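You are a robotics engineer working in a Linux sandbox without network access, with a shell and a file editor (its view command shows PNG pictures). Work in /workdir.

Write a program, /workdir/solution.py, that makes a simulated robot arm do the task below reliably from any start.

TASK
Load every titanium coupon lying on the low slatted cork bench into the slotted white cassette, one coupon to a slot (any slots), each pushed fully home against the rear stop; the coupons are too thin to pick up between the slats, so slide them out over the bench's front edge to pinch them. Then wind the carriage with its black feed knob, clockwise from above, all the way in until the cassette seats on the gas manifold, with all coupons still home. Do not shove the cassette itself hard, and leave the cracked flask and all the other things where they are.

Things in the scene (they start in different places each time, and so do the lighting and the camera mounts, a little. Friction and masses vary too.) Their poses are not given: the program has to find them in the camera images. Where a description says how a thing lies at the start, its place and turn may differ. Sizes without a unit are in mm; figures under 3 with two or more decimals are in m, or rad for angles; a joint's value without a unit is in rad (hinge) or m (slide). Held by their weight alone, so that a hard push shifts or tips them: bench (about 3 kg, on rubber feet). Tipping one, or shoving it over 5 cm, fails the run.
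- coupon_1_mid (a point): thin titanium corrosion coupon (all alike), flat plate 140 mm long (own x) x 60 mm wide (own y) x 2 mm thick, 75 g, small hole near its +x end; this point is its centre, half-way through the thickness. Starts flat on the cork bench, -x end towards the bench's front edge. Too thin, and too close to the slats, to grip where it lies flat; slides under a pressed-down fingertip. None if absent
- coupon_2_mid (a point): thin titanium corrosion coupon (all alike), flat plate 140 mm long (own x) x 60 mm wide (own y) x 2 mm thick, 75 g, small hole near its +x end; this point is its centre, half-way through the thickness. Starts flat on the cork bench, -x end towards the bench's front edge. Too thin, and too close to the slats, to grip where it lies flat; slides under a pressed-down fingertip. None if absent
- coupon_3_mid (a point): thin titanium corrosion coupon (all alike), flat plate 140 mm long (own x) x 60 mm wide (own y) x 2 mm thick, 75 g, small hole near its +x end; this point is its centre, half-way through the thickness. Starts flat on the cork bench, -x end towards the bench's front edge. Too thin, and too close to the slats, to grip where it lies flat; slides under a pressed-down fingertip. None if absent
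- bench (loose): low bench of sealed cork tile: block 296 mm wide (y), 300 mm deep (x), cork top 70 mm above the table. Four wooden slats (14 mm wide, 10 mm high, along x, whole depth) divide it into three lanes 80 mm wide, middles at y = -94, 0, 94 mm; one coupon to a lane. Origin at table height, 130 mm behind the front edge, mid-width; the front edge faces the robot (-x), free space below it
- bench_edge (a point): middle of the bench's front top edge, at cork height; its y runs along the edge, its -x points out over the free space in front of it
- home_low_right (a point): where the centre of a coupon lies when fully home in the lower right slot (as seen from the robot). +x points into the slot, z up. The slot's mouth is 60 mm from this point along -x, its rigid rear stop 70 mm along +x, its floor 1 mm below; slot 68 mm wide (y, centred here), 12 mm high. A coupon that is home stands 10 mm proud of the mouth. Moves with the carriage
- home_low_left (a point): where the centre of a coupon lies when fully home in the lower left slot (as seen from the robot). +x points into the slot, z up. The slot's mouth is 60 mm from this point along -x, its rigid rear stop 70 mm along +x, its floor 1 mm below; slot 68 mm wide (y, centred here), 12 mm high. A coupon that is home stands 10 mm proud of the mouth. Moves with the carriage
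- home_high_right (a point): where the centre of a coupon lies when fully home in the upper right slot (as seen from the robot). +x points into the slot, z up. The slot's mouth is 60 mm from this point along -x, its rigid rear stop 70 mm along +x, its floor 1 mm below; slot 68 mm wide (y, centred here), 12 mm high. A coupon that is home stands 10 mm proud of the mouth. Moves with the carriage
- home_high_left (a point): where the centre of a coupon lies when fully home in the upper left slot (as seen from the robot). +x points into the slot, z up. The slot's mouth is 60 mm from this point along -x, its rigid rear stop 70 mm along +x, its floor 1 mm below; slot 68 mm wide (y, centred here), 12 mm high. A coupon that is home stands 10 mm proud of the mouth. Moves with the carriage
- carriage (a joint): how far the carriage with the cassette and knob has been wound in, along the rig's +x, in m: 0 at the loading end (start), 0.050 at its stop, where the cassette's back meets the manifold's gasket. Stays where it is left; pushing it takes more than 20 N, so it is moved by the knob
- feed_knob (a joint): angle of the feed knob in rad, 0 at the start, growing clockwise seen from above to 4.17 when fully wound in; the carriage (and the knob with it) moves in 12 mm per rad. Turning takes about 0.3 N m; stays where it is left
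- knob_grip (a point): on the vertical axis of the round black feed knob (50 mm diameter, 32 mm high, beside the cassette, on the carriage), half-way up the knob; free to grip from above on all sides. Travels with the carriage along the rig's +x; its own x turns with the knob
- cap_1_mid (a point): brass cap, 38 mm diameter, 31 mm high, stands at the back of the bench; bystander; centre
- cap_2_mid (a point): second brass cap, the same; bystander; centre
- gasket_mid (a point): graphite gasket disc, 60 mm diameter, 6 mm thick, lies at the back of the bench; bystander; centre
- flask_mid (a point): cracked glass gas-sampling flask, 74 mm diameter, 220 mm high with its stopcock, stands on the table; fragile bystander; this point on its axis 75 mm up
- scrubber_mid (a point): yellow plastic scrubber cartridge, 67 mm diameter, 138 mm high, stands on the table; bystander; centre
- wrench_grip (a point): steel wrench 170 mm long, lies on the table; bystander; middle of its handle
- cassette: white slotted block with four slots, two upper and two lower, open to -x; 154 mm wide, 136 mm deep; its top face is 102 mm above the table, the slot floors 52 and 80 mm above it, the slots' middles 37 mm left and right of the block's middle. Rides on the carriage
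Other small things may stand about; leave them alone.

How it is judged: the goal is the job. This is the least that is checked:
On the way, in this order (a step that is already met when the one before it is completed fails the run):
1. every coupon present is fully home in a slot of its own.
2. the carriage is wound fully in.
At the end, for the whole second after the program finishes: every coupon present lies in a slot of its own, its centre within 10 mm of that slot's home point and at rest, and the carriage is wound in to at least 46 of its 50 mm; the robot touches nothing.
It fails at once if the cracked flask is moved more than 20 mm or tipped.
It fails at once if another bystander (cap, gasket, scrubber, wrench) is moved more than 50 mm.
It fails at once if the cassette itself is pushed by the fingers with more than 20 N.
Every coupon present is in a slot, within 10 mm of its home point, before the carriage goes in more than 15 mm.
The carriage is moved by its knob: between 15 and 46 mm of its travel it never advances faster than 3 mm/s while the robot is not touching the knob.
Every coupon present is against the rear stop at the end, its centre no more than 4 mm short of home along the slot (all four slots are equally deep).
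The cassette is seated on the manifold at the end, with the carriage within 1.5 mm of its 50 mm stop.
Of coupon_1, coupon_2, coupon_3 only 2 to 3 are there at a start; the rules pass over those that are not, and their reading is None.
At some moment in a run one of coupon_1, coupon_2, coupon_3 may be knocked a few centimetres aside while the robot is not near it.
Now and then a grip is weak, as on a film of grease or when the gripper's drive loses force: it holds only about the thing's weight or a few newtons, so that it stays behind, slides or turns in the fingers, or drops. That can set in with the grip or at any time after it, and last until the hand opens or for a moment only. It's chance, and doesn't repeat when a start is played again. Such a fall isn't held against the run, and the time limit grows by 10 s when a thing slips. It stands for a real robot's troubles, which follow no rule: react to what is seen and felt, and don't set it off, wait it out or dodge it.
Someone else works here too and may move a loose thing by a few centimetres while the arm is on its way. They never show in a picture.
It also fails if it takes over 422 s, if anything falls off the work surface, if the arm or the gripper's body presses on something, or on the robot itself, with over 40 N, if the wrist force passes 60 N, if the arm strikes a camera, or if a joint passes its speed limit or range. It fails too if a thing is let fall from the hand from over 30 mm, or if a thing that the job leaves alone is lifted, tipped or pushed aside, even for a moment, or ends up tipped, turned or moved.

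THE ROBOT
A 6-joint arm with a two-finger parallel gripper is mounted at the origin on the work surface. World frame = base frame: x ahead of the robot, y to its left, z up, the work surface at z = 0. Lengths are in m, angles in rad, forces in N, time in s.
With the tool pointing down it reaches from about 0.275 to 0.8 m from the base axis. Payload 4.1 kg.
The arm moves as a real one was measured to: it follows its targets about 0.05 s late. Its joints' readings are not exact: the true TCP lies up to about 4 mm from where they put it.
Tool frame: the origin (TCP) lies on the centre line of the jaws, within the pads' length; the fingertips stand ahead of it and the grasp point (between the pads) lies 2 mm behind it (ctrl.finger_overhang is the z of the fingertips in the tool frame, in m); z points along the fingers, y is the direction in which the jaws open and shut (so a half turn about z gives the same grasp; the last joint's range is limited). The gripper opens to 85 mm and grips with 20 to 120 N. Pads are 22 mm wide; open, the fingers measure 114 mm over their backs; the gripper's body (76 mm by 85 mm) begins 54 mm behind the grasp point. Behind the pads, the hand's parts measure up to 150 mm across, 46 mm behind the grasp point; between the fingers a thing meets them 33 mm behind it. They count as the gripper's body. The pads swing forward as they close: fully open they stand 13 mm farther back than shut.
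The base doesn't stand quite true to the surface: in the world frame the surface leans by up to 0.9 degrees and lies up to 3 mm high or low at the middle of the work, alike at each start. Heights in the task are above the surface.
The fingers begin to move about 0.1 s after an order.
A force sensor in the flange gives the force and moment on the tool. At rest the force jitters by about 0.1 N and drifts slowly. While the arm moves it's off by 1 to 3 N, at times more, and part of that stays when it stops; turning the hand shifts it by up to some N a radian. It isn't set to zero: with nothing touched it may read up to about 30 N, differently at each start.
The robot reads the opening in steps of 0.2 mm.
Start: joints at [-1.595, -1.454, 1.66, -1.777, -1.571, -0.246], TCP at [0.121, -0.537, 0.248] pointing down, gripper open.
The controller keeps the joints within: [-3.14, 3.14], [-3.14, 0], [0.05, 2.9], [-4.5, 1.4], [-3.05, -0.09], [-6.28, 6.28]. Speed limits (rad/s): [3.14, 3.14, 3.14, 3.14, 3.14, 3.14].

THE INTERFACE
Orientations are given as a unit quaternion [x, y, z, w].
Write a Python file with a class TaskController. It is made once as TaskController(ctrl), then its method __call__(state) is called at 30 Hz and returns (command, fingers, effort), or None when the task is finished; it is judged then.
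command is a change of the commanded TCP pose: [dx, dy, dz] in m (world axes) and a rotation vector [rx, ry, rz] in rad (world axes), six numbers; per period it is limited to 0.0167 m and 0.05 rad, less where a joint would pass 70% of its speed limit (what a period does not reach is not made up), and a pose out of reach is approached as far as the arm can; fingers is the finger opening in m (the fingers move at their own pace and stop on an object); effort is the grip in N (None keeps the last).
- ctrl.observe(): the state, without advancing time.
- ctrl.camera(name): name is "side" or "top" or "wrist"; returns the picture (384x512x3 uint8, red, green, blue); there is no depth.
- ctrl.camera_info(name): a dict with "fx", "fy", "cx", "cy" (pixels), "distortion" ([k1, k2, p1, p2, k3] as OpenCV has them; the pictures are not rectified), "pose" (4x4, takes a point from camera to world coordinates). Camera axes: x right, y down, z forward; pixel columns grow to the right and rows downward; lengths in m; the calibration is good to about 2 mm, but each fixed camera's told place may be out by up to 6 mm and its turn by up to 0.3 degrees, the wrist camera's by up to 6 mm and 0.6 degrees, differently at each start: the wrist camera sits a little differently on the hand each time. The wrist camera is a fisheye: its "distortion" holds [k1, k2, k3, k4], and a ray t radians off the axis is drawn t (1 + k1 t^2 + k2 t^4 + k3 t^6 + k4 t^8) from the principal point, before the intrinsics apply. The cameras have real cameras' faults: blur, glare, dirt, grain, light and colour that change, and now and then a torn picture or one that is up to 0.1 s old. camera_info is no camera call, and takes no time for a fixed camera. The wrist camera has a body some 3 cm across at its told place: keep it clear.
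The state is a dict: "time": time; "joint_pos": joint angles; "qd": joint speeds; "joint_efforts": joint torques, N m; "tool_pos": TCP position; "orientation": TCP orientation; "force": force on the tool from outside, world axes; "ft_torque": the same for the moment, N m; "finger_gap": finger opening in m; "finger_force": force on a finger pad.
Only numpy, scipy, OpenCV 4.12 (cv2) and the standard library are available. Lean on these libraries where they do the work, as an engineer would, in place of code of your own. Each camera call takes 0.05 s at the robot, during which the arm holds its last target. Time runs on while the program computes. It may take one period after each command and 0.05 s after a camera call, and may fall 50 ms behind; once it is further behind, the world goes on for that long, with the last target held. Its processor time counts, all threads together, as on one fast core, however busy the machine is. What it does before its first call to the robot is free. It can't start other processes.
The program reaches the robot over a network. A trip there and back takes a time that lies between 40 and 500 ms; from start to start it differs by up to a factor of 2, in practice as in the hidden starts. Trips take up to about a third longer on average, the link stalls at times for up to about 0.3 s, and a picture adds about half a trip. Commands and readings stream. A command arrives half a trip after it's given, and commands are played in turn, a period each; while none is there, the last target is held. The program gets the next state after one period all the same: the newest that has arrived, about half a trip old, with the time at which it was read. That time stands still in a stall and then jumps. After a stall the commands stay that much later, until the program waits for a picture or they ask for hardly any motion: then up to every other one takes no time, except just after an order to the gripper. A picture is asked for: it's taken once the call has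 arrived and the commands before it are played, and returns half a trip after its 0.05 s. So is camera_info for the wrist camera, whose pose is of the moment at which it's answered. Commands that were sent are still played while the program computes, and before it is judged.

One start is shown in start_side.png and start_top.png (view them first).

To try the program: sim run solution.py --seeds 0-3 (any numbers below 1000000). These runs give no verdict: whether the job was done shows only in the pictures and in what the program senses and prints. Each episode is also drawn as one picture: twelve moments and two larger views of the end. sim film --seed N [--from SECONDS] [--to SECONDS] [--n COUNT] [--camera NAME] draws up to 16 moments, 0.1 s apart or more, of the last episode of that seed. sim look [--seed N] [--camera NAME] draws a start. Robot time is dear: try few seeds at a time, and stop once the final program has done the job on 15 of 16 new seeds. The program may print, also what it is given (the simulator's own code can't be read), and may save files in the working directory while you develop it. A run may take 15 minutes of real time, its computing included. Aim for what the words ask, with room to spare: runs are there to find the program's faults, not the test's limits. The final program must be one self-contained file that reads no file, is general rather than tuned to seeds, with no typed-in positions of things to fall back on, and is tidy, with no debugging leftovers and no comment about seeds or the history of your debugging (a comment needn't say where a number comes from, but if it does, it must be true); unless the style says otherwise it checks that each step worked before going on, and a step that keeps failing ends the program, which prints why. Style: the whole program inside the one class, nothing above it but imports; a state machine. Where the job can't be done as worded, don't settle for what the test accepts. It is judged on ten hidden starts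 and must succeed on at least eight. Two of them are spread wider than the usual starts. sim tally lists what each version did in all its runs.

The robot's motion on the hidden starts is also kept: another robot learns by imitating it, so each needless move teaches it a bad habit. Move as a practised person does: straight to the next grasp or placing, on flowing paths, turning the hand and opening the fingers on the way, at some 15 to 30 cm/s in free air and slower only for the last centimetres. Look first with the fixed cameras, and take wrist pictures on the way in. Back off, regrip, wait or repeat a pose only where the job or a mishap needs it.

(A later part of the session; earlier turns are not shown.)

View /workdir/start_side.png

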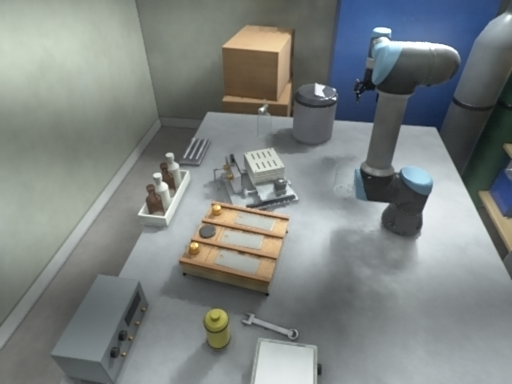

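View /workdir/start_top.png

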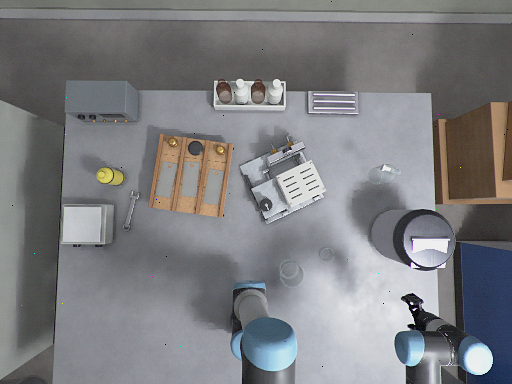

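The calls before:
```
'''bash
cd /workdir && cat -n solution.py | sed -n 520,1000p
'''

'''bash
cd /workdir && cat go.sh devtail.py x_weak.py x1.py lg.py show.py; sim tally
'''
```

```text
   520	        return True
   521	
   522	    def occupied(self, points, margin):
   523	        """Which points lie over the bench or the rig."""
   524	        x, y, _ = self.apply(np.linalg.inv(self.bench), points).T
   525	        u, v, _ = self.apply(np.linalg.inv(self.cassette), points).T
   526	        return (self.box(x - self.BENCH_DEPTH / 2, y, self.BENCH_DEPTH / 2 + margin, self.BENCH_HALF_WIDTH + margin)
   527	                | self.box(u - 0.100, v - 0.055, 0.124 + margin, 0.134 + margin))
   528	
   529	    def seen_home(self, view, slot):
   530	        """Whether a coupon's end shows where it should when the coupon is home. Titanium is
   531	        a little warmer in colour than the rig and the table, in shadow as in light."""
   532	        y, floor = slot
   533	        plane = self.cassette @ self.frame(0, y, floor + 0.002)
   534	        metal, clear, x, _ = self.plan_view(view, "metal", plane, (-0.070, 0.0), (-0.024, 0.024), 0.0005)
   535	        white = np.median(self.plan_view(view, "grey", self.cassette, (0.005, 0.020), (-0.05, 0.05), 0.005)[0])
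   536	        warmth = cv2.blur(metal[..., 1] / (4 * metal[..., 0] + 10), (5, 1))
   537	        warmth[metal[..., 0] > min(0.97 * white, 245)] = np.percentile(warmth, 5)      # the rig's highlights
   538	        warmth = ndimage.median_filter(warmth, (11, 1))
   539	        steps = np.median((warmth[14:] - warmth[:-14]) * clear[14:] * clear[:-14], axis=1)
   540	        proud = -x[7:-7, 0]
   541	        at_home = steps[np.abs(proud - self.PROUD + 0.0005) < 0.001].max()
   542	        beyond = steps[proud > self.PROUD + 0.006].max()
   543	        grey = np.log(metal[..., 0] + 10)
   544	        outlined = np.median(np.abs(grey[14:] - grey[:-14])[np.abs(proud - self.PROUD) < 0.001]) > 0.15
   545	        self.note("home", slot, proud[steps.argmax()], at_home, beyond, outlined)
   546	        if at_home > 0.009:
   547	            return beyond < 1.25 * at_home
   548	        return outlined and at_home > 0.003 and beyond < 0.012
   549	
   550	    def find_knob(self, view):
   551	        """Updates the knob's angle from its pointer, and moves the cassette's pose to match."""
   552	        unwound = self.cassette @ self.frame(-self.FEED * self.turned)
   553	        plane = unwound @ self.frame(*self.KNOB_TOP)
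   554	        image, _, x, y = self.plan_view(view, "grey", plane, (-0.035, 0.085), (-0.032, 0.032), 0.001)
   555	        score, turns = self.match(np.log(image + 20), "knob")
   556	        turns = (1 - turns) % (2 * np.pi) - 1
   557	        score[np.hypot(x - self.FEED * turns, y) > 0.008] = 0
   558	        best = np.unravel_index(score.argmax(), score.shape)
   559	        edges = [self.edge((-0.023, s * self.POINTER_HALF, 0), (-0.007, s * self.POINTER_HALF, 0), (0, -s, 0), 10)
   560	                 for s in (-1, 1)]
   561	        for angle in np.linspace(-2.4, 2.4, 16):
   562	            c, s = np.cos(angle), np.sin(angle)
   563	            edges.append([(self.HUB_RADIUS * c, self.HUB_RADIUS * s, 0, -s, c, 0, -c, -s, 0)])
   564	        guess = plane @ self.frame(x[best], y[best], 0, -turns[best])
   565	        pose, quality = self.fit(view, "grey", guess, np.vstack(edges), (0.002, 0.002, 0, 0.1, 0, 0), (2, 2))
   566	        self.note("knob", self.relative(pose, plane), score[best], quality, turns[best] - self.yaw(self.relative(pose, guess)))
   567	        if score[best] < 0.1 or quality < 0.5:
   568	            return False
   569	        self.turned = turns[best] - self.yaw(self.relative(pose, guess))
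   570	        self.cassette = unwound @ self.frame(self.FEED * self.turned)
   571	        return True
   572	
   573	    def note(self, *a):
   574	        pass
   575	
   576	    # ----------------------------------------------------------------- motion
   577	
   578	    def path(self, *legs, blend=0.4):
   579	        """One pose per period through legs of (pose, speed), with the corners rounded."""
   580	        points = np.array([np.zeros(6)] + [self.difference(pose, self.hand) for pose, _ in legs])
   581	        steps = np.diff(points, axis=0)
   582	        lengths = np.maximum(np.linalg.norm(steps[:, :3], axis=1), 0.22 * np.linalg.norm(steps[:, 3:], axis=1))
   583	        times = np.r_[0, np.cumsum(lengths / [speed for _, speed in legs] + 1e-6)]
   584	        window = np.hanning(round(blend / self.DT) + 2)[1:-1]
   585	        ticks = np.arange(2 - len(window), times[-1] / self.DT + len(window)) * self.DT
   586	        track = [np.convolve(np.interp(ticks, times, axis), window / window.sum(), "valid") for axis in points.T]
   587	        return [self.moved(self.hand, step) for step in np.transpose(track)]
   588	
   589	    def glide(self, *legs, blend=0.4, unless=lambda: False):
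   590	        """Follows a path; stops early, and returns False, if `unless` comes true."""
   591	        for pose in self.path(*legs, blend=blend):
   592	            if unless():
   593	                step = self.step
   594	                for share in (0.8, 0.6, 0.4, 0.2):
   595	                    yield self.moved(self.hand, share * step)
   596	                return False
   597	            yield pose
   598	        return True
   599	
   600	    def hold(self, seconds, until=lambda: False):
   601	        for _ in range(round(seconds / self.DT)):
   602	            if until():
   603	                return
   604	            yield self.hand
   605	
   606	    def wrist_picture(self):
   607	        yield from self.hold(0.13)
   608	        view = self.look("wrist")
   609	        if np.linalg.norm(self.now["tool_pos"] - self.hand[:3, 3]) > 0.004 and np.abs(self.now["qd"]).max() < 0.02:
   610	            self.hand = self.measured()     # the arm could not reach what it was sent
   611	        return view
   612	
   613	    def feel(self, target, speed, zone, leash, limit, unless=lambda: False):
   614	        """Moves straight towards target until something pushes back by limit.
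   615	
   616	        zone is the stretch of the way where contact may come. There the command
   617	        stays within `leash` of the last reading, which bounds the force however
   618	        late the readings are. Returns the force met, or None."""
   619	        start, step = self.hand, self.difference(target, self.hand)
   620	        length = np.linalg.norm(step[:3])
   621	        direction = step[:3] / length
   622	        rest = -self.unloaded @ direction
   623	        sent = pace = 0.0
   624	        waited = 0
   625	        while waited < 45 and not unless():
   626	            reached = (self.now["tool_pos"] - start[:3, 3]) @ direction
   627	            force = -self.now["force"] @ direction - rest
   628	            inside = zone[0] < reached < zone[1]
   629	            if force > (limit if inside else limit + 6):
   630	                return force
   631	            if reached > length - 0.0007:
   632	                break
   633	            rest += np.clip(0.2 * force, -0.15, 0.02 if inside else 0.15)
   634	            bound = reached + 0.03
   635	            if reached < zone[1]:
   636	                bound = max(reached + leash, min(bound, zone[0]))
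   637	            pace = np.clip((min(bound, length + 0.001) - sent) / 0.1, 0, min(speed, pace + 0.4 * self.DT))
   638	            sent = min(sent + pace * self.DT, length)
   639	            waited = waited + 1 if pace < 1e-4 or sent == length else 0
   640	            yield self.moved(start, step * sent / length)
   641	        return None
   642	
   643	    def gripping(self, width=2 * COUPON_HALF[1]):
   644	        """Whether the fingers hold something of this width firmly."""
   645	        return -0.006 < self.now["finger_gap"] - width < 0.005 and self.now["finger_force"] > 0.5 * self.effort
   646	
   647	    def empty(self):
   648	        return self.now["finger_gap"] < 2 * self.COUPON_HALF[1] - 0.007
   649	
   650	    def close_on(self, width, effort):
   651	        """Shuts the fingers; returns whether they hold something of this width firmly."""
   652	        self.fingers, self.effort = width - 0.012, effort
   653	        yield from self.hold(2.0, lambda: self.now["finger_gap"] < width + 0.002)
   654	        since = self.now["time"]
   655	        yield from self.hold(1.0, lambda: self.gripping(width) or self.now["time"] > since + 0.3)
   656	        return self.gripping(width)
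   657	
   658	    def open_to(self, gap):
   659	        """Opens the fingers and gives them time to let go."""
   660	        self.fingers = gap
   661	        yield from self.hold(0.2)
   662	
   663	    def way_out(self):
   664	        """Legs that take a low hand back and up until it clears the bench and the rig."""
   665	        rise = self.CASSETTE_TOP + 0.035 - self.hand[2, 3]
   666	        if rise < 0.005:
   667	            return []
   668	        back = -np.array([np.cos(self.yaw(self.hand)), np.sin(self.yaw(self.hand)), 0])
   669	        return [(self.moved(self.hand, 0.012 * back), self.NEAR),
   670	                (self.moved(self.hand, 0.030 * back + (0, 0, rise)), self.FAST)]
   671	
   672	    def grip_point(self):
   673	        return np.array([0, 0, self.tip(2 * self.COUPON_HALF[1]) - self.GRIP_DEPTH])
   674	
   675	    def grip_pose(self, coupon, up=0.0):
   676	        """Hand pose that holds a coupon by its long edges, at its rear end."""
   677	        return self.tool(coupon, self.GRIP_INSET - self.COUPON_HALF[0], 0, up, at=self.grip_point())
   678	
   679	    def pinch_view(self, lane):
   680	        """Hand pose just above the end of a coupon that overhangs this lane."""
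   681	        return self.tool(self.level(self.bench), 0.005 - self.OVERHANG, lane, 0.038)
   682	
   683	    def nose_at(self, depth, height, dip=0.0):
   684	        """Hand pose with the held coupon's nose this deep in the slot and this high over its floor."""
   685	        y, floor = self.slot
   686	        coupon = self.cassette @ self.frame(depth, y, floor + height, 0, dip) @ self.frame(-self.COUPON_HALF[0])
   687	        return coupon @ np.linalg.inv(self.held)
   688	
   689	    def aim_pose(self):
   690	        """Hand pose before the slot from which the coupon's nose shows against the cassette's plain top."""
   691	        return self.tool(self.cassette, self.GRIP_INSET - 2 * self.COUPON_HALF[0] - 0.011, self.slot[0], 0.036)
   692	
   693	    def pusher(self):
   694	        """Tool point on the side of the fingertips that pushes a coupon home."""
   695	        return (self.PAD_HALF, 0, self.tip(self.PUSH_GAP) - 0.006)
   696	
   697	    def push_pose(self, x, up=0.0):
   698	        y, floor = self.slot
   699	        return self.tool(self.cassette, x, y, floor + 0.001 + up, at=self.pusher())
   700	
   701	    def lane(self):
   702	        return min(self.LANES, key=lambda middle: abs(middle - self.coupon[1, 3]))
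   703	
   704	    def askew(self):
   705	        """Whether the coupon rides on a slat."""
   706	        a, b = self.COUPON_HALF
   707	        rim = self.apply(self.coupon, [(x, y, 0) for x in np.linspace(-a, a, 8) for y in (-b, b)])
   708	        return np.any((rim[:, 0] > 0) & (np.abs(rim[:, 1] - self.lane()) > 0.044))
   709	
   710	    def droop(self):
   711	        """How far the held coupon has swung nose down from the way it was gripped."""
   712	        x, _, z = self.frame(pitch=-self.TILT, roll=np.pi)[:3, :3] @ self.held[:3, 0]
   713	        return np.arctan2(-z, x)
   714	
   715	    # ----------------------------------------------------------------- states
   716	
   717	    def retry(self, state, why):
   718	        """The state to go to after a failed step; ends the program if it keeps failing."""
   719	        self.tries[why] = self.tries.get(why, 0) + 1
   720	        if self.tries[why] >= self.MAX_TRIES:
   721	            print(f"Giving up: {why}.")
   722	            return "done"
   723	        print(f"{self.now['time']:.1f} s: {why}.")
   724	        return state
   725	
   726	    def survey(self):
   727	        """Finds everything from above and calibrates the wrist camera."""
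   728	        yield self.hand
   729	        self.bench = self.cassette = None
   730	        view = self.look("top")
   731	        if not (self.find_bench(view) and self.find_cassette(view)):
   732	            return self.retry("survey", "the bench or the cassette is not seen from above")
   733	        self.coupons = self.find_coupons(view)
   734	        self.total = max(2, len(self.coupons))
   735	        if not self.coupons:
   736	            return self.retry("survey", "no coupon is seen on the bench")
   737	        if not self.calibrate_wrist():
   738	            return self.retry("survey", "the wrist camera does not see the fingers")
   739	        return "approach"
   740	
   741	    def approach(self):
   742	        """Goes to the front of the nearest coupon's lane."""
   743	        self.coupon = min(self.coupons, key=lambda c: np.linalg.norm((self.bench @ c - self.hand)[:3, 3]),
   744	                          default=self.frame(self.COUPON_HALF[0]))
   745	        above = self.tool(self.level(self.bench), 0.0, self.lane(), 0.075)
   746	        legs, blend = self.way_out(), 0.4
   747	        if self.hand[2, 3] > 0.23:
   748	            # From the parked pose: stay high, and swing round the base rather than across it.
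   749	            middle = self.moved(self.hand, 0.55 * self.difference(above, self.hand))
   750	            middle[:2, 3] *= np.clip(np.hypot(*middle[:2, 3]), 0.36, 0.48) / np.hypot(*middle[:2, 3])
   751	            middle[2, 3] = self.hand[2, 3]
   752	            legs, blend = [(middle, self.FAST)], 0.7
   753	        for pose in self.path(*legs, (above, self.FAST), blend=blend):
   754	            if pose[2, 3] > self.CASSETTE_TOP + 0.02:
   755	                self.fingers = 0.0
   756	            yield pose
   757	        return "locate"
   758	
   759	    def locate(self):
   760	        """Measures bench and coupon from close by, as either may have been moved."""
   761	        view = yield from self.wrist_picture()
   762	        if not self.find_bench(view):
   763	            return self.retry("locate", "the bench is not seen")
   764	        seen = self.find_coupons(view)
   765	        side = self.relative(self.hand, self.bench)[1, 3]
   766	        known = [c[1, 3] for c in seen] + [self.coupon[1, 3]]
   767	        self.coupons = seen + [c for c in self.coupons if np.abs(np.subtract(known, c[1, 3])).min() > 0.05]
   768	        self.total = max(self.total, min(3, len(self.loaded) + len(seen)))
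   769	        here = [c for c in seen if abs(c[1, 3] - self.coupon[1, 3]) < 0.05]
   770	        if not here:
   771	            if len(self.loaded) + len(self.coupons) >= self.total:
   772	                return self.retry("approach", "the coupon has left its lane")
   773	            if self.stray is None:
   774	                self.stray = self.bench @ self.frame(-self.COUPON_HALF[0], self.lane())
   775	            return self.retry("search", "the coupon is not on the bench")
   776	        self.coupon, self.stray = here[0], None
   777	        if abs(self.coupon[1, 3] - side) > 0.05:
   778	            return self.retry("approach", "the bench has been moved")
   779	        if self.COUPON_HALF[0] - self.coupon[0, 3] > self.OVERHANG - 0.009:
   780	            return "pinch"
   781	        if self.relative(self.hand, self.bench)[2, 3] < 0.05:
   782	            return self.retry("slide", "the coupon did not slide far enough")
   783	        return "slide"
   784	
   785	    def slide(self):
   786	        """Presses the shut fingertips on the coupon and draws it over the edge."""
   787	        corner = (-self.PAD_HALF, 0, self.tip(0))
   788	        x, y = self.coupon[:2, 3]
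   789	        askew = self.askew()
   790	        base = self.level(self.bench @ self.frame(x, y, 0.002)) @ self.frame(-x, -y)
   791	        top = self.SLAT_HEIGHT * askew
   792	
   793	        def at(x, y, z):
   794	            return self.tool(base, x, y, z, at=corner)
   795	
   796	        self.fingers = 0.0
   797	        yield from self.glide((at(x, y, top + 0.018), self.FAST), (at(x, y, top + 0.0025), self.NEAR))
   798	        force = yield from self.feel(at(x, y, -0.008), 0.02, (0.0, 1.0), 0.0018, 3.0)
   799	        if force is None:
   800	            return self.retry("approach", "the coupon is not felt under the fingertips")
   801	        height = self.apply(self.relative(self.measured(), base), corner)[2] + self.SPRING * force
   802	        self.note("touch", height, force)
   803	        rest, pressed = self.now["force"][2] - force, height - 0.0013
   804	        lane = y if askew else self.lane()
   805	        end = self.COUPON_HALF[0] - self.OVERHANG
   806	        yield at(x, y, pressed)
   807	        lift = 0.0
   808	        for tick, pose in enumerate(self.path((at(end - 0.001, lane, pressed), 0.09))):
   809	            if tick > 12:
   810	                lift += 6e-6 * np.clip(self.now["force"][2] - rest - 8.0, -8, 8)
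   811	            yield self.moved(pose, (0, 0, lift))
   812	        for pose in self.path((at(end, lane, top + 0.020), self.NEAR), (self.pinch_view(lane), self.FAST)):
   813	            if self.apply(self.relative(pose, base), corner)[2] > height + 0.002:
   814	                self.fingers = self.PINCH_GAP
   815	            yield pose
   816	        if not askew and abs(height) < 0.006:
   817	            # The fingers fix the camera least well along its line of sight; the touch settles that.
   818	            sight = -self.mount[:3, 3] / np.linalg.norm(self.mount[:3, 3])
   819	            self.mount = self.moved(self.mount, -height * sight)
   820	            self.bench = self.moved(self.bench, (0, 0, height))
   821	        return "locate"
   822	
   823	    def pinch(self):
   824	        """Grips the overhanging end of the coupon by its long edges."""
   825	        coupon = self.level(self.bench @ self.coupon)
   826	        self.fingers = self.PINCH_GAP
   827	        yield from self.hold(1.5, lambda: self.now["finger_gap"] > 0.05)
   828	        yield from self.glide((self.grip_pose(coupon, 0.022), self.FAST), (self.grip_pose(coupon), self.NEAR), blend=0.3)
   829	        while not (yield from self.close_on(2 * self.COUPON_HALF[1], 60.0)):
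   830	            missed = self.empty()
   831	            yield from self.open_to(self.PINCH_GAP)
   832	            if missed:
   833	                return self.retry("approach", "the pinch missed the coupon")
   834	            if self.retry("pinch", "the pinch is weak") == "done":
   835	                return "done"
   836	        self.held = self.relative(coupon, self.grip_pose(coupon))
   837	        self.coupons = [c for c in self.coupons if c is not self.coupon]
   838	        self.slot = None
   839	        return "put_back" if self.askew() else "carry"
   840	
   841	    def carry(self):
   842	        """Brings the coupon before a slot. The low slot, if needed, is filled first."""
   843	        free = [slot for slot in self.HIGH_SLOTS if slot not in self.loaded]
   844	        self.slot = self.LOW_SLOT if self.total - len(self.loaded) > len(free) else free[0]
   845	        up = self.moved(self.hand, self.bench[:3, :3] @ (-0.004, 0, 0.014))
   846	        out = self.moved(self.hand, self.bench[:3, :3] @ (-0.035, 0, 0.055))
   847	        arrived = yield from self.glide((up, self.NEAR), (out, self.FAST), (self.aim_pose(), self.FAST),
   848	                                        unless=self.slipping)
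   849	        return "aim" if arrived else self.retry("slipped", "the coupon slips in the fingers")
   850	
   851	    def slipping(self):
   852	        """Whether the grip has gone weak or empty; notes where the coupon then was."""
   853	        if not self.empty() or self.stray is None:
   854	            self.stray = self.measured() @ self.held
   855	        return not self.gripping()
   856	
   857	    def aim(self):
   858	        """Measures the cassette, and the coupon in the hand, in one picture."""
   859	        view = yield from self.wrist_picture()
   860	        if self.slipping():
   861	            return self.retry("slipped", "the coupon slips in the fingers")
   862	        if not self.find_cassette(view):
   863	            return self.retry("aim", "the cassette is not seen")
   864	        if not self.find_held(view):
   865	            return self.retry("aim", "the coupon is not seen in the hand")
   866	        inset = self.COUPON_HALF[0] + self.apply(np.linalg.inv(self.held), self.grip_point())[0]
   867	        if abs(self.droop()) > 0.15 or abs(inset - self.GRIP_INSET) > 0.007:
   868	            return self.retry("put_back", "the coupon has shifted in the fingers")
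   869	        return "insert"
   870	
   871	    def insert(self):
   872	        """Feeds the coupon into its slot as far as the fingers allow, and lets go."""
   873	        # Entering the low slot nose down keeps the hand high over the table.
   874	        dip = 0.10 if self.slot == self.LOW_SLOT else 0.01
   875	        depth = self.COUPON_HALF[0] - self.apply(np.linalg.inv(self.held), self.grip_point())[0] - 0.033
   876	        force = None
   877	        if (yield from self.glide((self.nose_at(-0.011, 0.016, dip), self.FAST),
   878	                                  (self.nose_at(-0.006, 0.0058, dip), self.NEAR), unless=self.slipping)):
   879	            force = yield from self.feel(self.nose_at(depth, 0.0052), 0.10, (0.004, 0.008), 0.0028, 3.5,
   880	                                         unless=lambda: self.slipping() and self.empty())
   881	        entered = self.apply(self.relative(self.measured() @ self.held, self.cassette), (self.COUPON_HALF[0], 0, 0))[0]
   882	        self.note("inserted", entered, force, self.now["force"] - self.unloaded)
   883	        if entered < depth - 0.006:
   884	            if force is None:
   885	                return self.retry("slipped", "the coupon slips in the fingers")
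   886	            back = self.moved(self.hand, -self.cassette[:3, 0] * (max(entered, 0) + 0.015))
   887	            yield from self.glide((back, self.NEAR), (self.aim_pose(), self.NEAR))
   888	            return self.retry("aim", "the coupon catches on the slot")
   889	        yield from self.open_to(0.072)
   890	        end = entered - 2 * self.COUPON_HALF[0]
   891	        for pose in self.path((self.push_pose(end - 0.010), self.NEAR), blend=0.3):
   892	            if self.apply(self.relative(pose, self.cassette), self.pusher())[0] < end - 0.002:
   893	                self.fingers = self.PUSH_GAP
   894	            yield pose
   895	        yield from self.hold(1.5, self.empty)
   896	        if not self.empty():
   897	            yield from self.open_to(0.072)
   898	            return self.retry("search", "the coupon has stayed behind in the slot")
   899	        return "push"
   900	
   901	    def push(self):
   902	        """Pushes the coupon in with the sides of the fingertips until the rear stop is felt."""
   903	        def reached(hand):
   904	            return self.apply(self.relative(hand, self.cassette), self.pusher())[0]
   905	
   906	        way = -self.PROUD - reached(self.hand)
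   907	        force = yield from self.feel(self.push_pose(0.004 - self.PROUD), 0.09, (way - 0.003, 1.0), 0.0025, 3.5)
   908	        self.note("stop", reached(self.measured()), force)
   909	        if force is None or reached(self.measured()) < -self.PROUD - 0.0045:
   910	            self.stray = self.cassette @ self.frame(-0.03, *self.slot)
   911	            return self.retry("search", "the coupon is not felt against the rear stop")
   912	        self.loaded.append(self.slot)
   913	        self.stray = self.slot = None
   914	        self.tries.clear()
   915	        return "approach" if len(self.loaded) < self.total else "inspect"
   916	
   917	    def inspect(self):
   918	        """Checks, on the way to the knob, that no coupon has been knocked out again."""
   919	        self.fingers = 0.070
   920	        yield from self.glide((self.moved(self.hand, -0.012 * self.cassette[:3, 0]), self.NEAR),
   921	                              (self.tool(self.cassette, -0.052, self.HIGH_SLOTS[1][0], 0.042), self.FAST))
   922	        while not self.find_cassette(view := (yield from self.wrist_picture())):
   923	            if self.retry("inspect", "the cassette is not seen") == "done":
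   924	                return "done"
   925	        self.seen_home(view, self.loaded[-1])
   926	        if self.pick_loose(view, self.loaded[:-1]):
   927	            return self.retry("reach_in", "a coupon does not look home")
   928	        return "finish" if self.wound() else "wind"
   929	
   930	    def pick_loose(self, view, slots):
   931	        """Takes up the first slot whose coupon does not look home. One that has been
   932	        pushed a second time is known to be home by touch."""
   933	        for slot in slots:
   934	            if slot not in self.pushed_again and not self.seen_home(view, slot):
   935	                self.pushed_again.append(slot)
   936	                self.loaded.remove(slot)
   937	                self.slot, self.stray = slot, self.cassette @ self.frame(0.005, slot[0], slot[1] + 0.001)
   938	                return True
   939	        return False
   940	
   941	    def wound(self):
   942	        return self.turned > self.FULL_TURN - 0.08
   943	
   944	    def wind(self):
   945	        """Turns the knob to its stop in one grip, following the carriage."""
   946	        knob = self.cassette @ self.frame(*self.KNOB_TOP)
   947	        rest = self.FULL_TURN - self.turned
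   948	        if self.turned < 0.01 and self.hand[2, 2] > -0.99:
   949	            heading = 1.0       # wound up beforehand, to share the long turn
   950	        else:
   951	            heading = self.yaw(self.relative(self.hand, knob)) + max(0, self.now["joint_pos"][5] + rest - 5.0)
   952	
   953	        def at(turn, up=0.0):
   954	            return knob @ self.frame(self.FEED * min(turn, rest), 0, up - 0.005, heading - turn, 0, np.pi)
   955	
   956	        self.fingers = 0.070
   957	        yield from self.glide((at(0, 0.035), self.FAST), (at(0), self.NEAR))
   958	        yield from self.hold(1.0, lambda: np.linalg.norm(self.now["tool_pos"] - self.hand[:3, 3]) < 0.001)
   959	        free_force, moment = self.now["force"], self.now["ft_torque"][2]
   960	        yield from self.close_on(self.KNOB_WIDTH, 35.0)
   961	        turn = pace = 0.0
   962	        give = np.zeros(3)
   963	        while turn < rest + 0.3 and self.gripping(self.KNOB_WIDTH):
   964	            force = self.now["force"] - free_force
   965	            # The moment's reading drifts as the hand turns; the stop shows as a sudden rise.
   966	            moment += 0.1 * (self.now["ft_torque"][2] - moment)
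   967	            if (turn > rest and self.now["ft_torque"][2] - moment > 0.5) or np.hypot(*force[:2]) > 32:
   968	                break
   969	            # Give way to side forces, which come from turning about a slightly wrong axis.
   970	            give += 9e-6 * (force - np.clip(force, -2, 2)) * (1, 1, 0)
   971	            pace = min(pace + 3 * self.DT, 1.3, 0.25 + 2.5 * max(rest - 0.05 - turn, 0))
   972	            turn += pace * self.DT
   973	            yield self.moved(at(turn), give)
   974	        self.note("wound", turn, give * 1e3, self.now["force"] - free_force, self.now["ft_torque"][2] - moment)
   975	        yield from self.open_to(0.070)
   976	        yield from self.glide((self.moved(self.hand, (0, 0, 0.050)), 0.18))
   977	        return "verify"
   978	
   979	    def verify(self):
   980	        """Sees that the knob's pointer is at the stop and the coupons are still home."""
   981	        view = yield from self.wrist_picture()
   982	        if not self.find_knob(view):
   983	            return self.retry("verify", "the knob's pointer is not seen")
   984	        if not self.wound():
   985	            return self.retry("wind", "the knob is short of its stop")
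   986	        if self.find_cassette(view) and not self.pick_loose(view, self.loaded[::-1]):
   987	            return "finish"
   988	        # Turn the wrist back the way it came, not the shorter way round.
   989	        unwind = (self.now["joint_pos"][5] - 1.0) % (2 * np.pi) if self.now["joint_pos"][5] > 1.0 else 0.0
   990	        for _ in range(2):
   991	            yield from self.glide((self.moved(self.hand, (0, 0, 0, 0, 0, unwind / 2)), self.FAST))
   992	        return "inspect" if self.slot is None else self.retry("reach_in", "a coupon does not look home")
   993	
   994	    def finish(self):
   995	        yield self.hand
   996	        print(f"Done: {len(self.loaded)} coupons home, carriage in by {1000 * self.FEED * self.turned:.1f} mm.")
   997	        return "done"
   998	
   999	    # ---------------------------------------------------------------- mishaps
  1000
```

```text
cat ${SRC:-solution.py} devtail.py $2 > dev.py; sim run dev.py --seeds $1 > out.txt; grep -v -e 'locate: ' -e 'survey: coupon' -e printed -e drawn out.txt


import pickle as _pk, time as _tm
_Base = TaskController
class TaskController(_Base):
    def __init__(s, ctrl):
        super().__init__(ctrl); s.log=[]; s.pics=[]; s.last=None; s.id=None
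        np.set_printoptions(precision=4,suppress=True,linewidth=160)
    def look(s, cam):
        c=s.ctrl
        class P:
            finger_overhang=c.finger_overhang
            observe=staticmethod(c.observe); camera_info=staticmethod(c.camera_info)
            def camera(q,n):
                q.im=c.camera(n); return q.im
        p=P(); s.ctrl=p
        try: v=super().look(cam)
        finally: s.ctrl=c
        s.pics.append(dict(cam=cam,im=p.im,info={k:x for k,x in v.items() if k in('fx','fy','cx','cy','distortion','pose')},st=s.now,tag=f'{s.state} {s.now["time"]:.1f}',
            mem={k:(list(x) if isinstance(x,list) else x) for k,x in vars(s).items() if k not in('log','pics','patterns','ctrl','running','first_view')}))
        return v
    def note(s,n,*a):
        o=[]
        for x in a:
            if isinstance(x,np.ndarray) and x.shape==(4,4): o.append(f'{np.round(x[:3,3]*1e3,1)} {np.round(Rotation.from_matrix(x[:3,:3]).as_euler("ZYX",degrees=True),2)}')
            elif isinstance(x,(float,np.floating)): o.append(f'{x:.4f}')
            else: o.append(str(x))
        print(f'  {s.now["time"]:.1f} {s.state}:',n,*o)
    def __call__(s, st):
        if s.id is None: s.id=_tm.strftime('%H%M%S')+f'_{np.abs(st["force"]).sum()*1000:.0f}'; print('id',s.id)
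        try: r=super().__call__(st)
        except Exception:
            import traceback; print(traceback.format_exc()); r=None
        s.log.append(dict(st,hand=s.hand,state=s.state,fingers=s.fingers))
        if r is None: _pk.dump((s.log,s.pics),open(f'/workdir/d/{s.id}.pkl','wb'))
        return r

_B2=TaskController
class TaskController(_B2):
    prev=None; t0=0; k=0; on=None
    def __call__(s,st):
        r=super().__call__(st)
        if r is None: return r
        if s.state!=s.prev: s.prev=s.state; s.t0=0
        s.t0+=1
        if s.on is None and s.k<len(EV) and len(s.loaded)>=EV[s.k][0] and s.state==EV[s.k][1] and s.t0>=EV[s.k][2]:
            s.on=[EV[s.k][3],EV[s.k][4]]; print('  ** loosen',EV[s.k],round(st['time'],1)); s.k+=1
        if s.on:
            s.on[1]-=1
            if s.fingers>s.on[0] or s.on[1]<0: s.on=None
            else: return r[0],s.on[0],r[2]
        return r

_B2=TaskController
class TaskController(_B2):
    prev=None; t0=0; k=0; on=None
    def __call__(s,st):
        r=super().__call__(st)
        if r is None: return r
        if s.state!=s.prev: s.prev=s.state; s.t0=0
        s.t0+=1
        if s.on is None and s.k<len(EV) and len(s.loaded)>=EV[s.k][0] and s.state==EV[s.k][1] and s.t0>=EV[s.k][2]:
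            s.on=[EV[s.k][3],EV[s.k][4]]; print('  ** loosen',EV[s.k],round(st['time'],1)); s.k+=1
        if s.on:
            s.on[1]-=1
            if s.fingers>s.on[0] or s.on[1]<0: s.on=None
            else: return r[0],s.on[0],r[2]
        return r

_B3=TaskController
class TaskController(_B3):
    def survey(s):
        r=yield from super().survey()
        s.bench=s.bench@s.frame(*MV)
        return r
MV=(0.03,-0.03,0,0.1);EV=[(0,'carry',50,0.0600,7),(1,'insert',70,0.0612,25),(2,'insert',84,0.0612,25),(3,'wind',105,0.0505,200)]
import sys,pickle,numpy as np
from scipy.spatial.transform import Rotation as Rot
np.set_printoptions(precision=2,suppress=True,linewidth=190)
log,pics=pickle.load(open(f'd/{sys.argv[1]}.pkl','rb'))
a,b=float(sys.argv[2]),float(sys.argv[3]);k=int(sys.argv[4]) if len(sys.argv)>4 else 2
for l in [l for l in log if a<=l['time']<=b][::k]:
    print(f"{l['time']:.2f} {l['state']:7s}",l['hand'][:3,3]*1e3,l['tool_pos']*1e3,f"q6 {l['joint_pos'][5]:.2f} f {l['fingers']*1e3:.0f} g {l['finger_gap']*1e3:.1f} ff {l['finger_force']:.1f}",l['force'],l['ft_torque'],f"{l['joint_efforts'][5]:.2f}")
import sys,pickle,cv2,numpy as np
log,pics=pickle.load(open(f'd/{sys.argv[1]}.pkl','rb'))
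sel=[int(a) for a in sys.argv[2:]] or range(len(pics))
sc=1.5 if len(sel)<=6 else 1; w=2 if len(sel)<=6 else 4
ims=[]
for i in sel:
    p=pics[i];a=cv2.resize(p['im'][...,::-1],None,fx=sc,fy=sc,interpolation=cv2.INTER_CUBIC).copy();cv2.putText(a,f"{i} {p['tag']}",(5,20),0,.6,(0,0,255),2);ims.append(a)
while len(ims)%w:ims.append(ims[0]*0)
cv2.imwrite('z1.png',np.vstack([np.hstack(ims[i:i+w]) for i in range(0,len(ims),w)]))
versions 1-2: 2 runs
version 3, dev.py: 1 runs, on seeds 2; peak wrist force 0 N, highest fall 0 mm, largest shift of a thing to be left alone 0 mm
version 4, dev.py: 1 runs, on seeds 2; peak wrist force 24 N, highest fall 1 mm, largest shift of a thing to be left alone 0 mm
version 5, dev.py: 1 runs, on seeds 4; peak wrist force 39 N, highest fall 13 mm, largest shift of a thing to be left alone 22 mm
version 6, dev.py: 2 runs, on seeds 3,9; peak wrist force 34 N, highest fall 94 mm, largest shift of a thing to be left alone 0 mm
version 7, dev.py: 3 runs, on seeds 3,12,19; peak wrist force 28 N, highest fall 1 mm, largest shift of a thing to be left alone 11 mm
version 8, dev.py: 4 runs, on seeds 3,16,58,61; peak wrist force 21 N, highest fall 1 mm, largest shift of a thing to be left alone 0 mm
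version 9, dev.py: 1 runs, on seeds 8; peak wrist force 15 N, highest fall 1 mm, largest shift of a thing to be left alone 0 mm
version 10, dev.py: 1 runs, on seeds 10; peak wrist force 18 N, highest fall 1 mm, largest shift of a thing to be left alone 8 mm
version 11, dev.py: 4 runs, on seeds 5-7,61; peak wrist force 20 N, highest fall 1 mm, largest shift of a thing to be left alone 0 mm
version 12, dev.py: 2 runs, on seeds 14,18; peak wrist force 21 N, highest fall 98 mm, largest shift of a thing to be left alone 0 mm
version 13, dev.py: 1 runs, on seeds 25; peak wrist force 42 N, highest fall 39 mm, largest shift of a thing to be left alone 0 mm
version 14, dev.py: 1 runs, on seeds 27; peak wrist force 25 N, highest fall 45 mm, largest shift of a thing to be left alone 10 mm
The program as it stands hasn't run.
```

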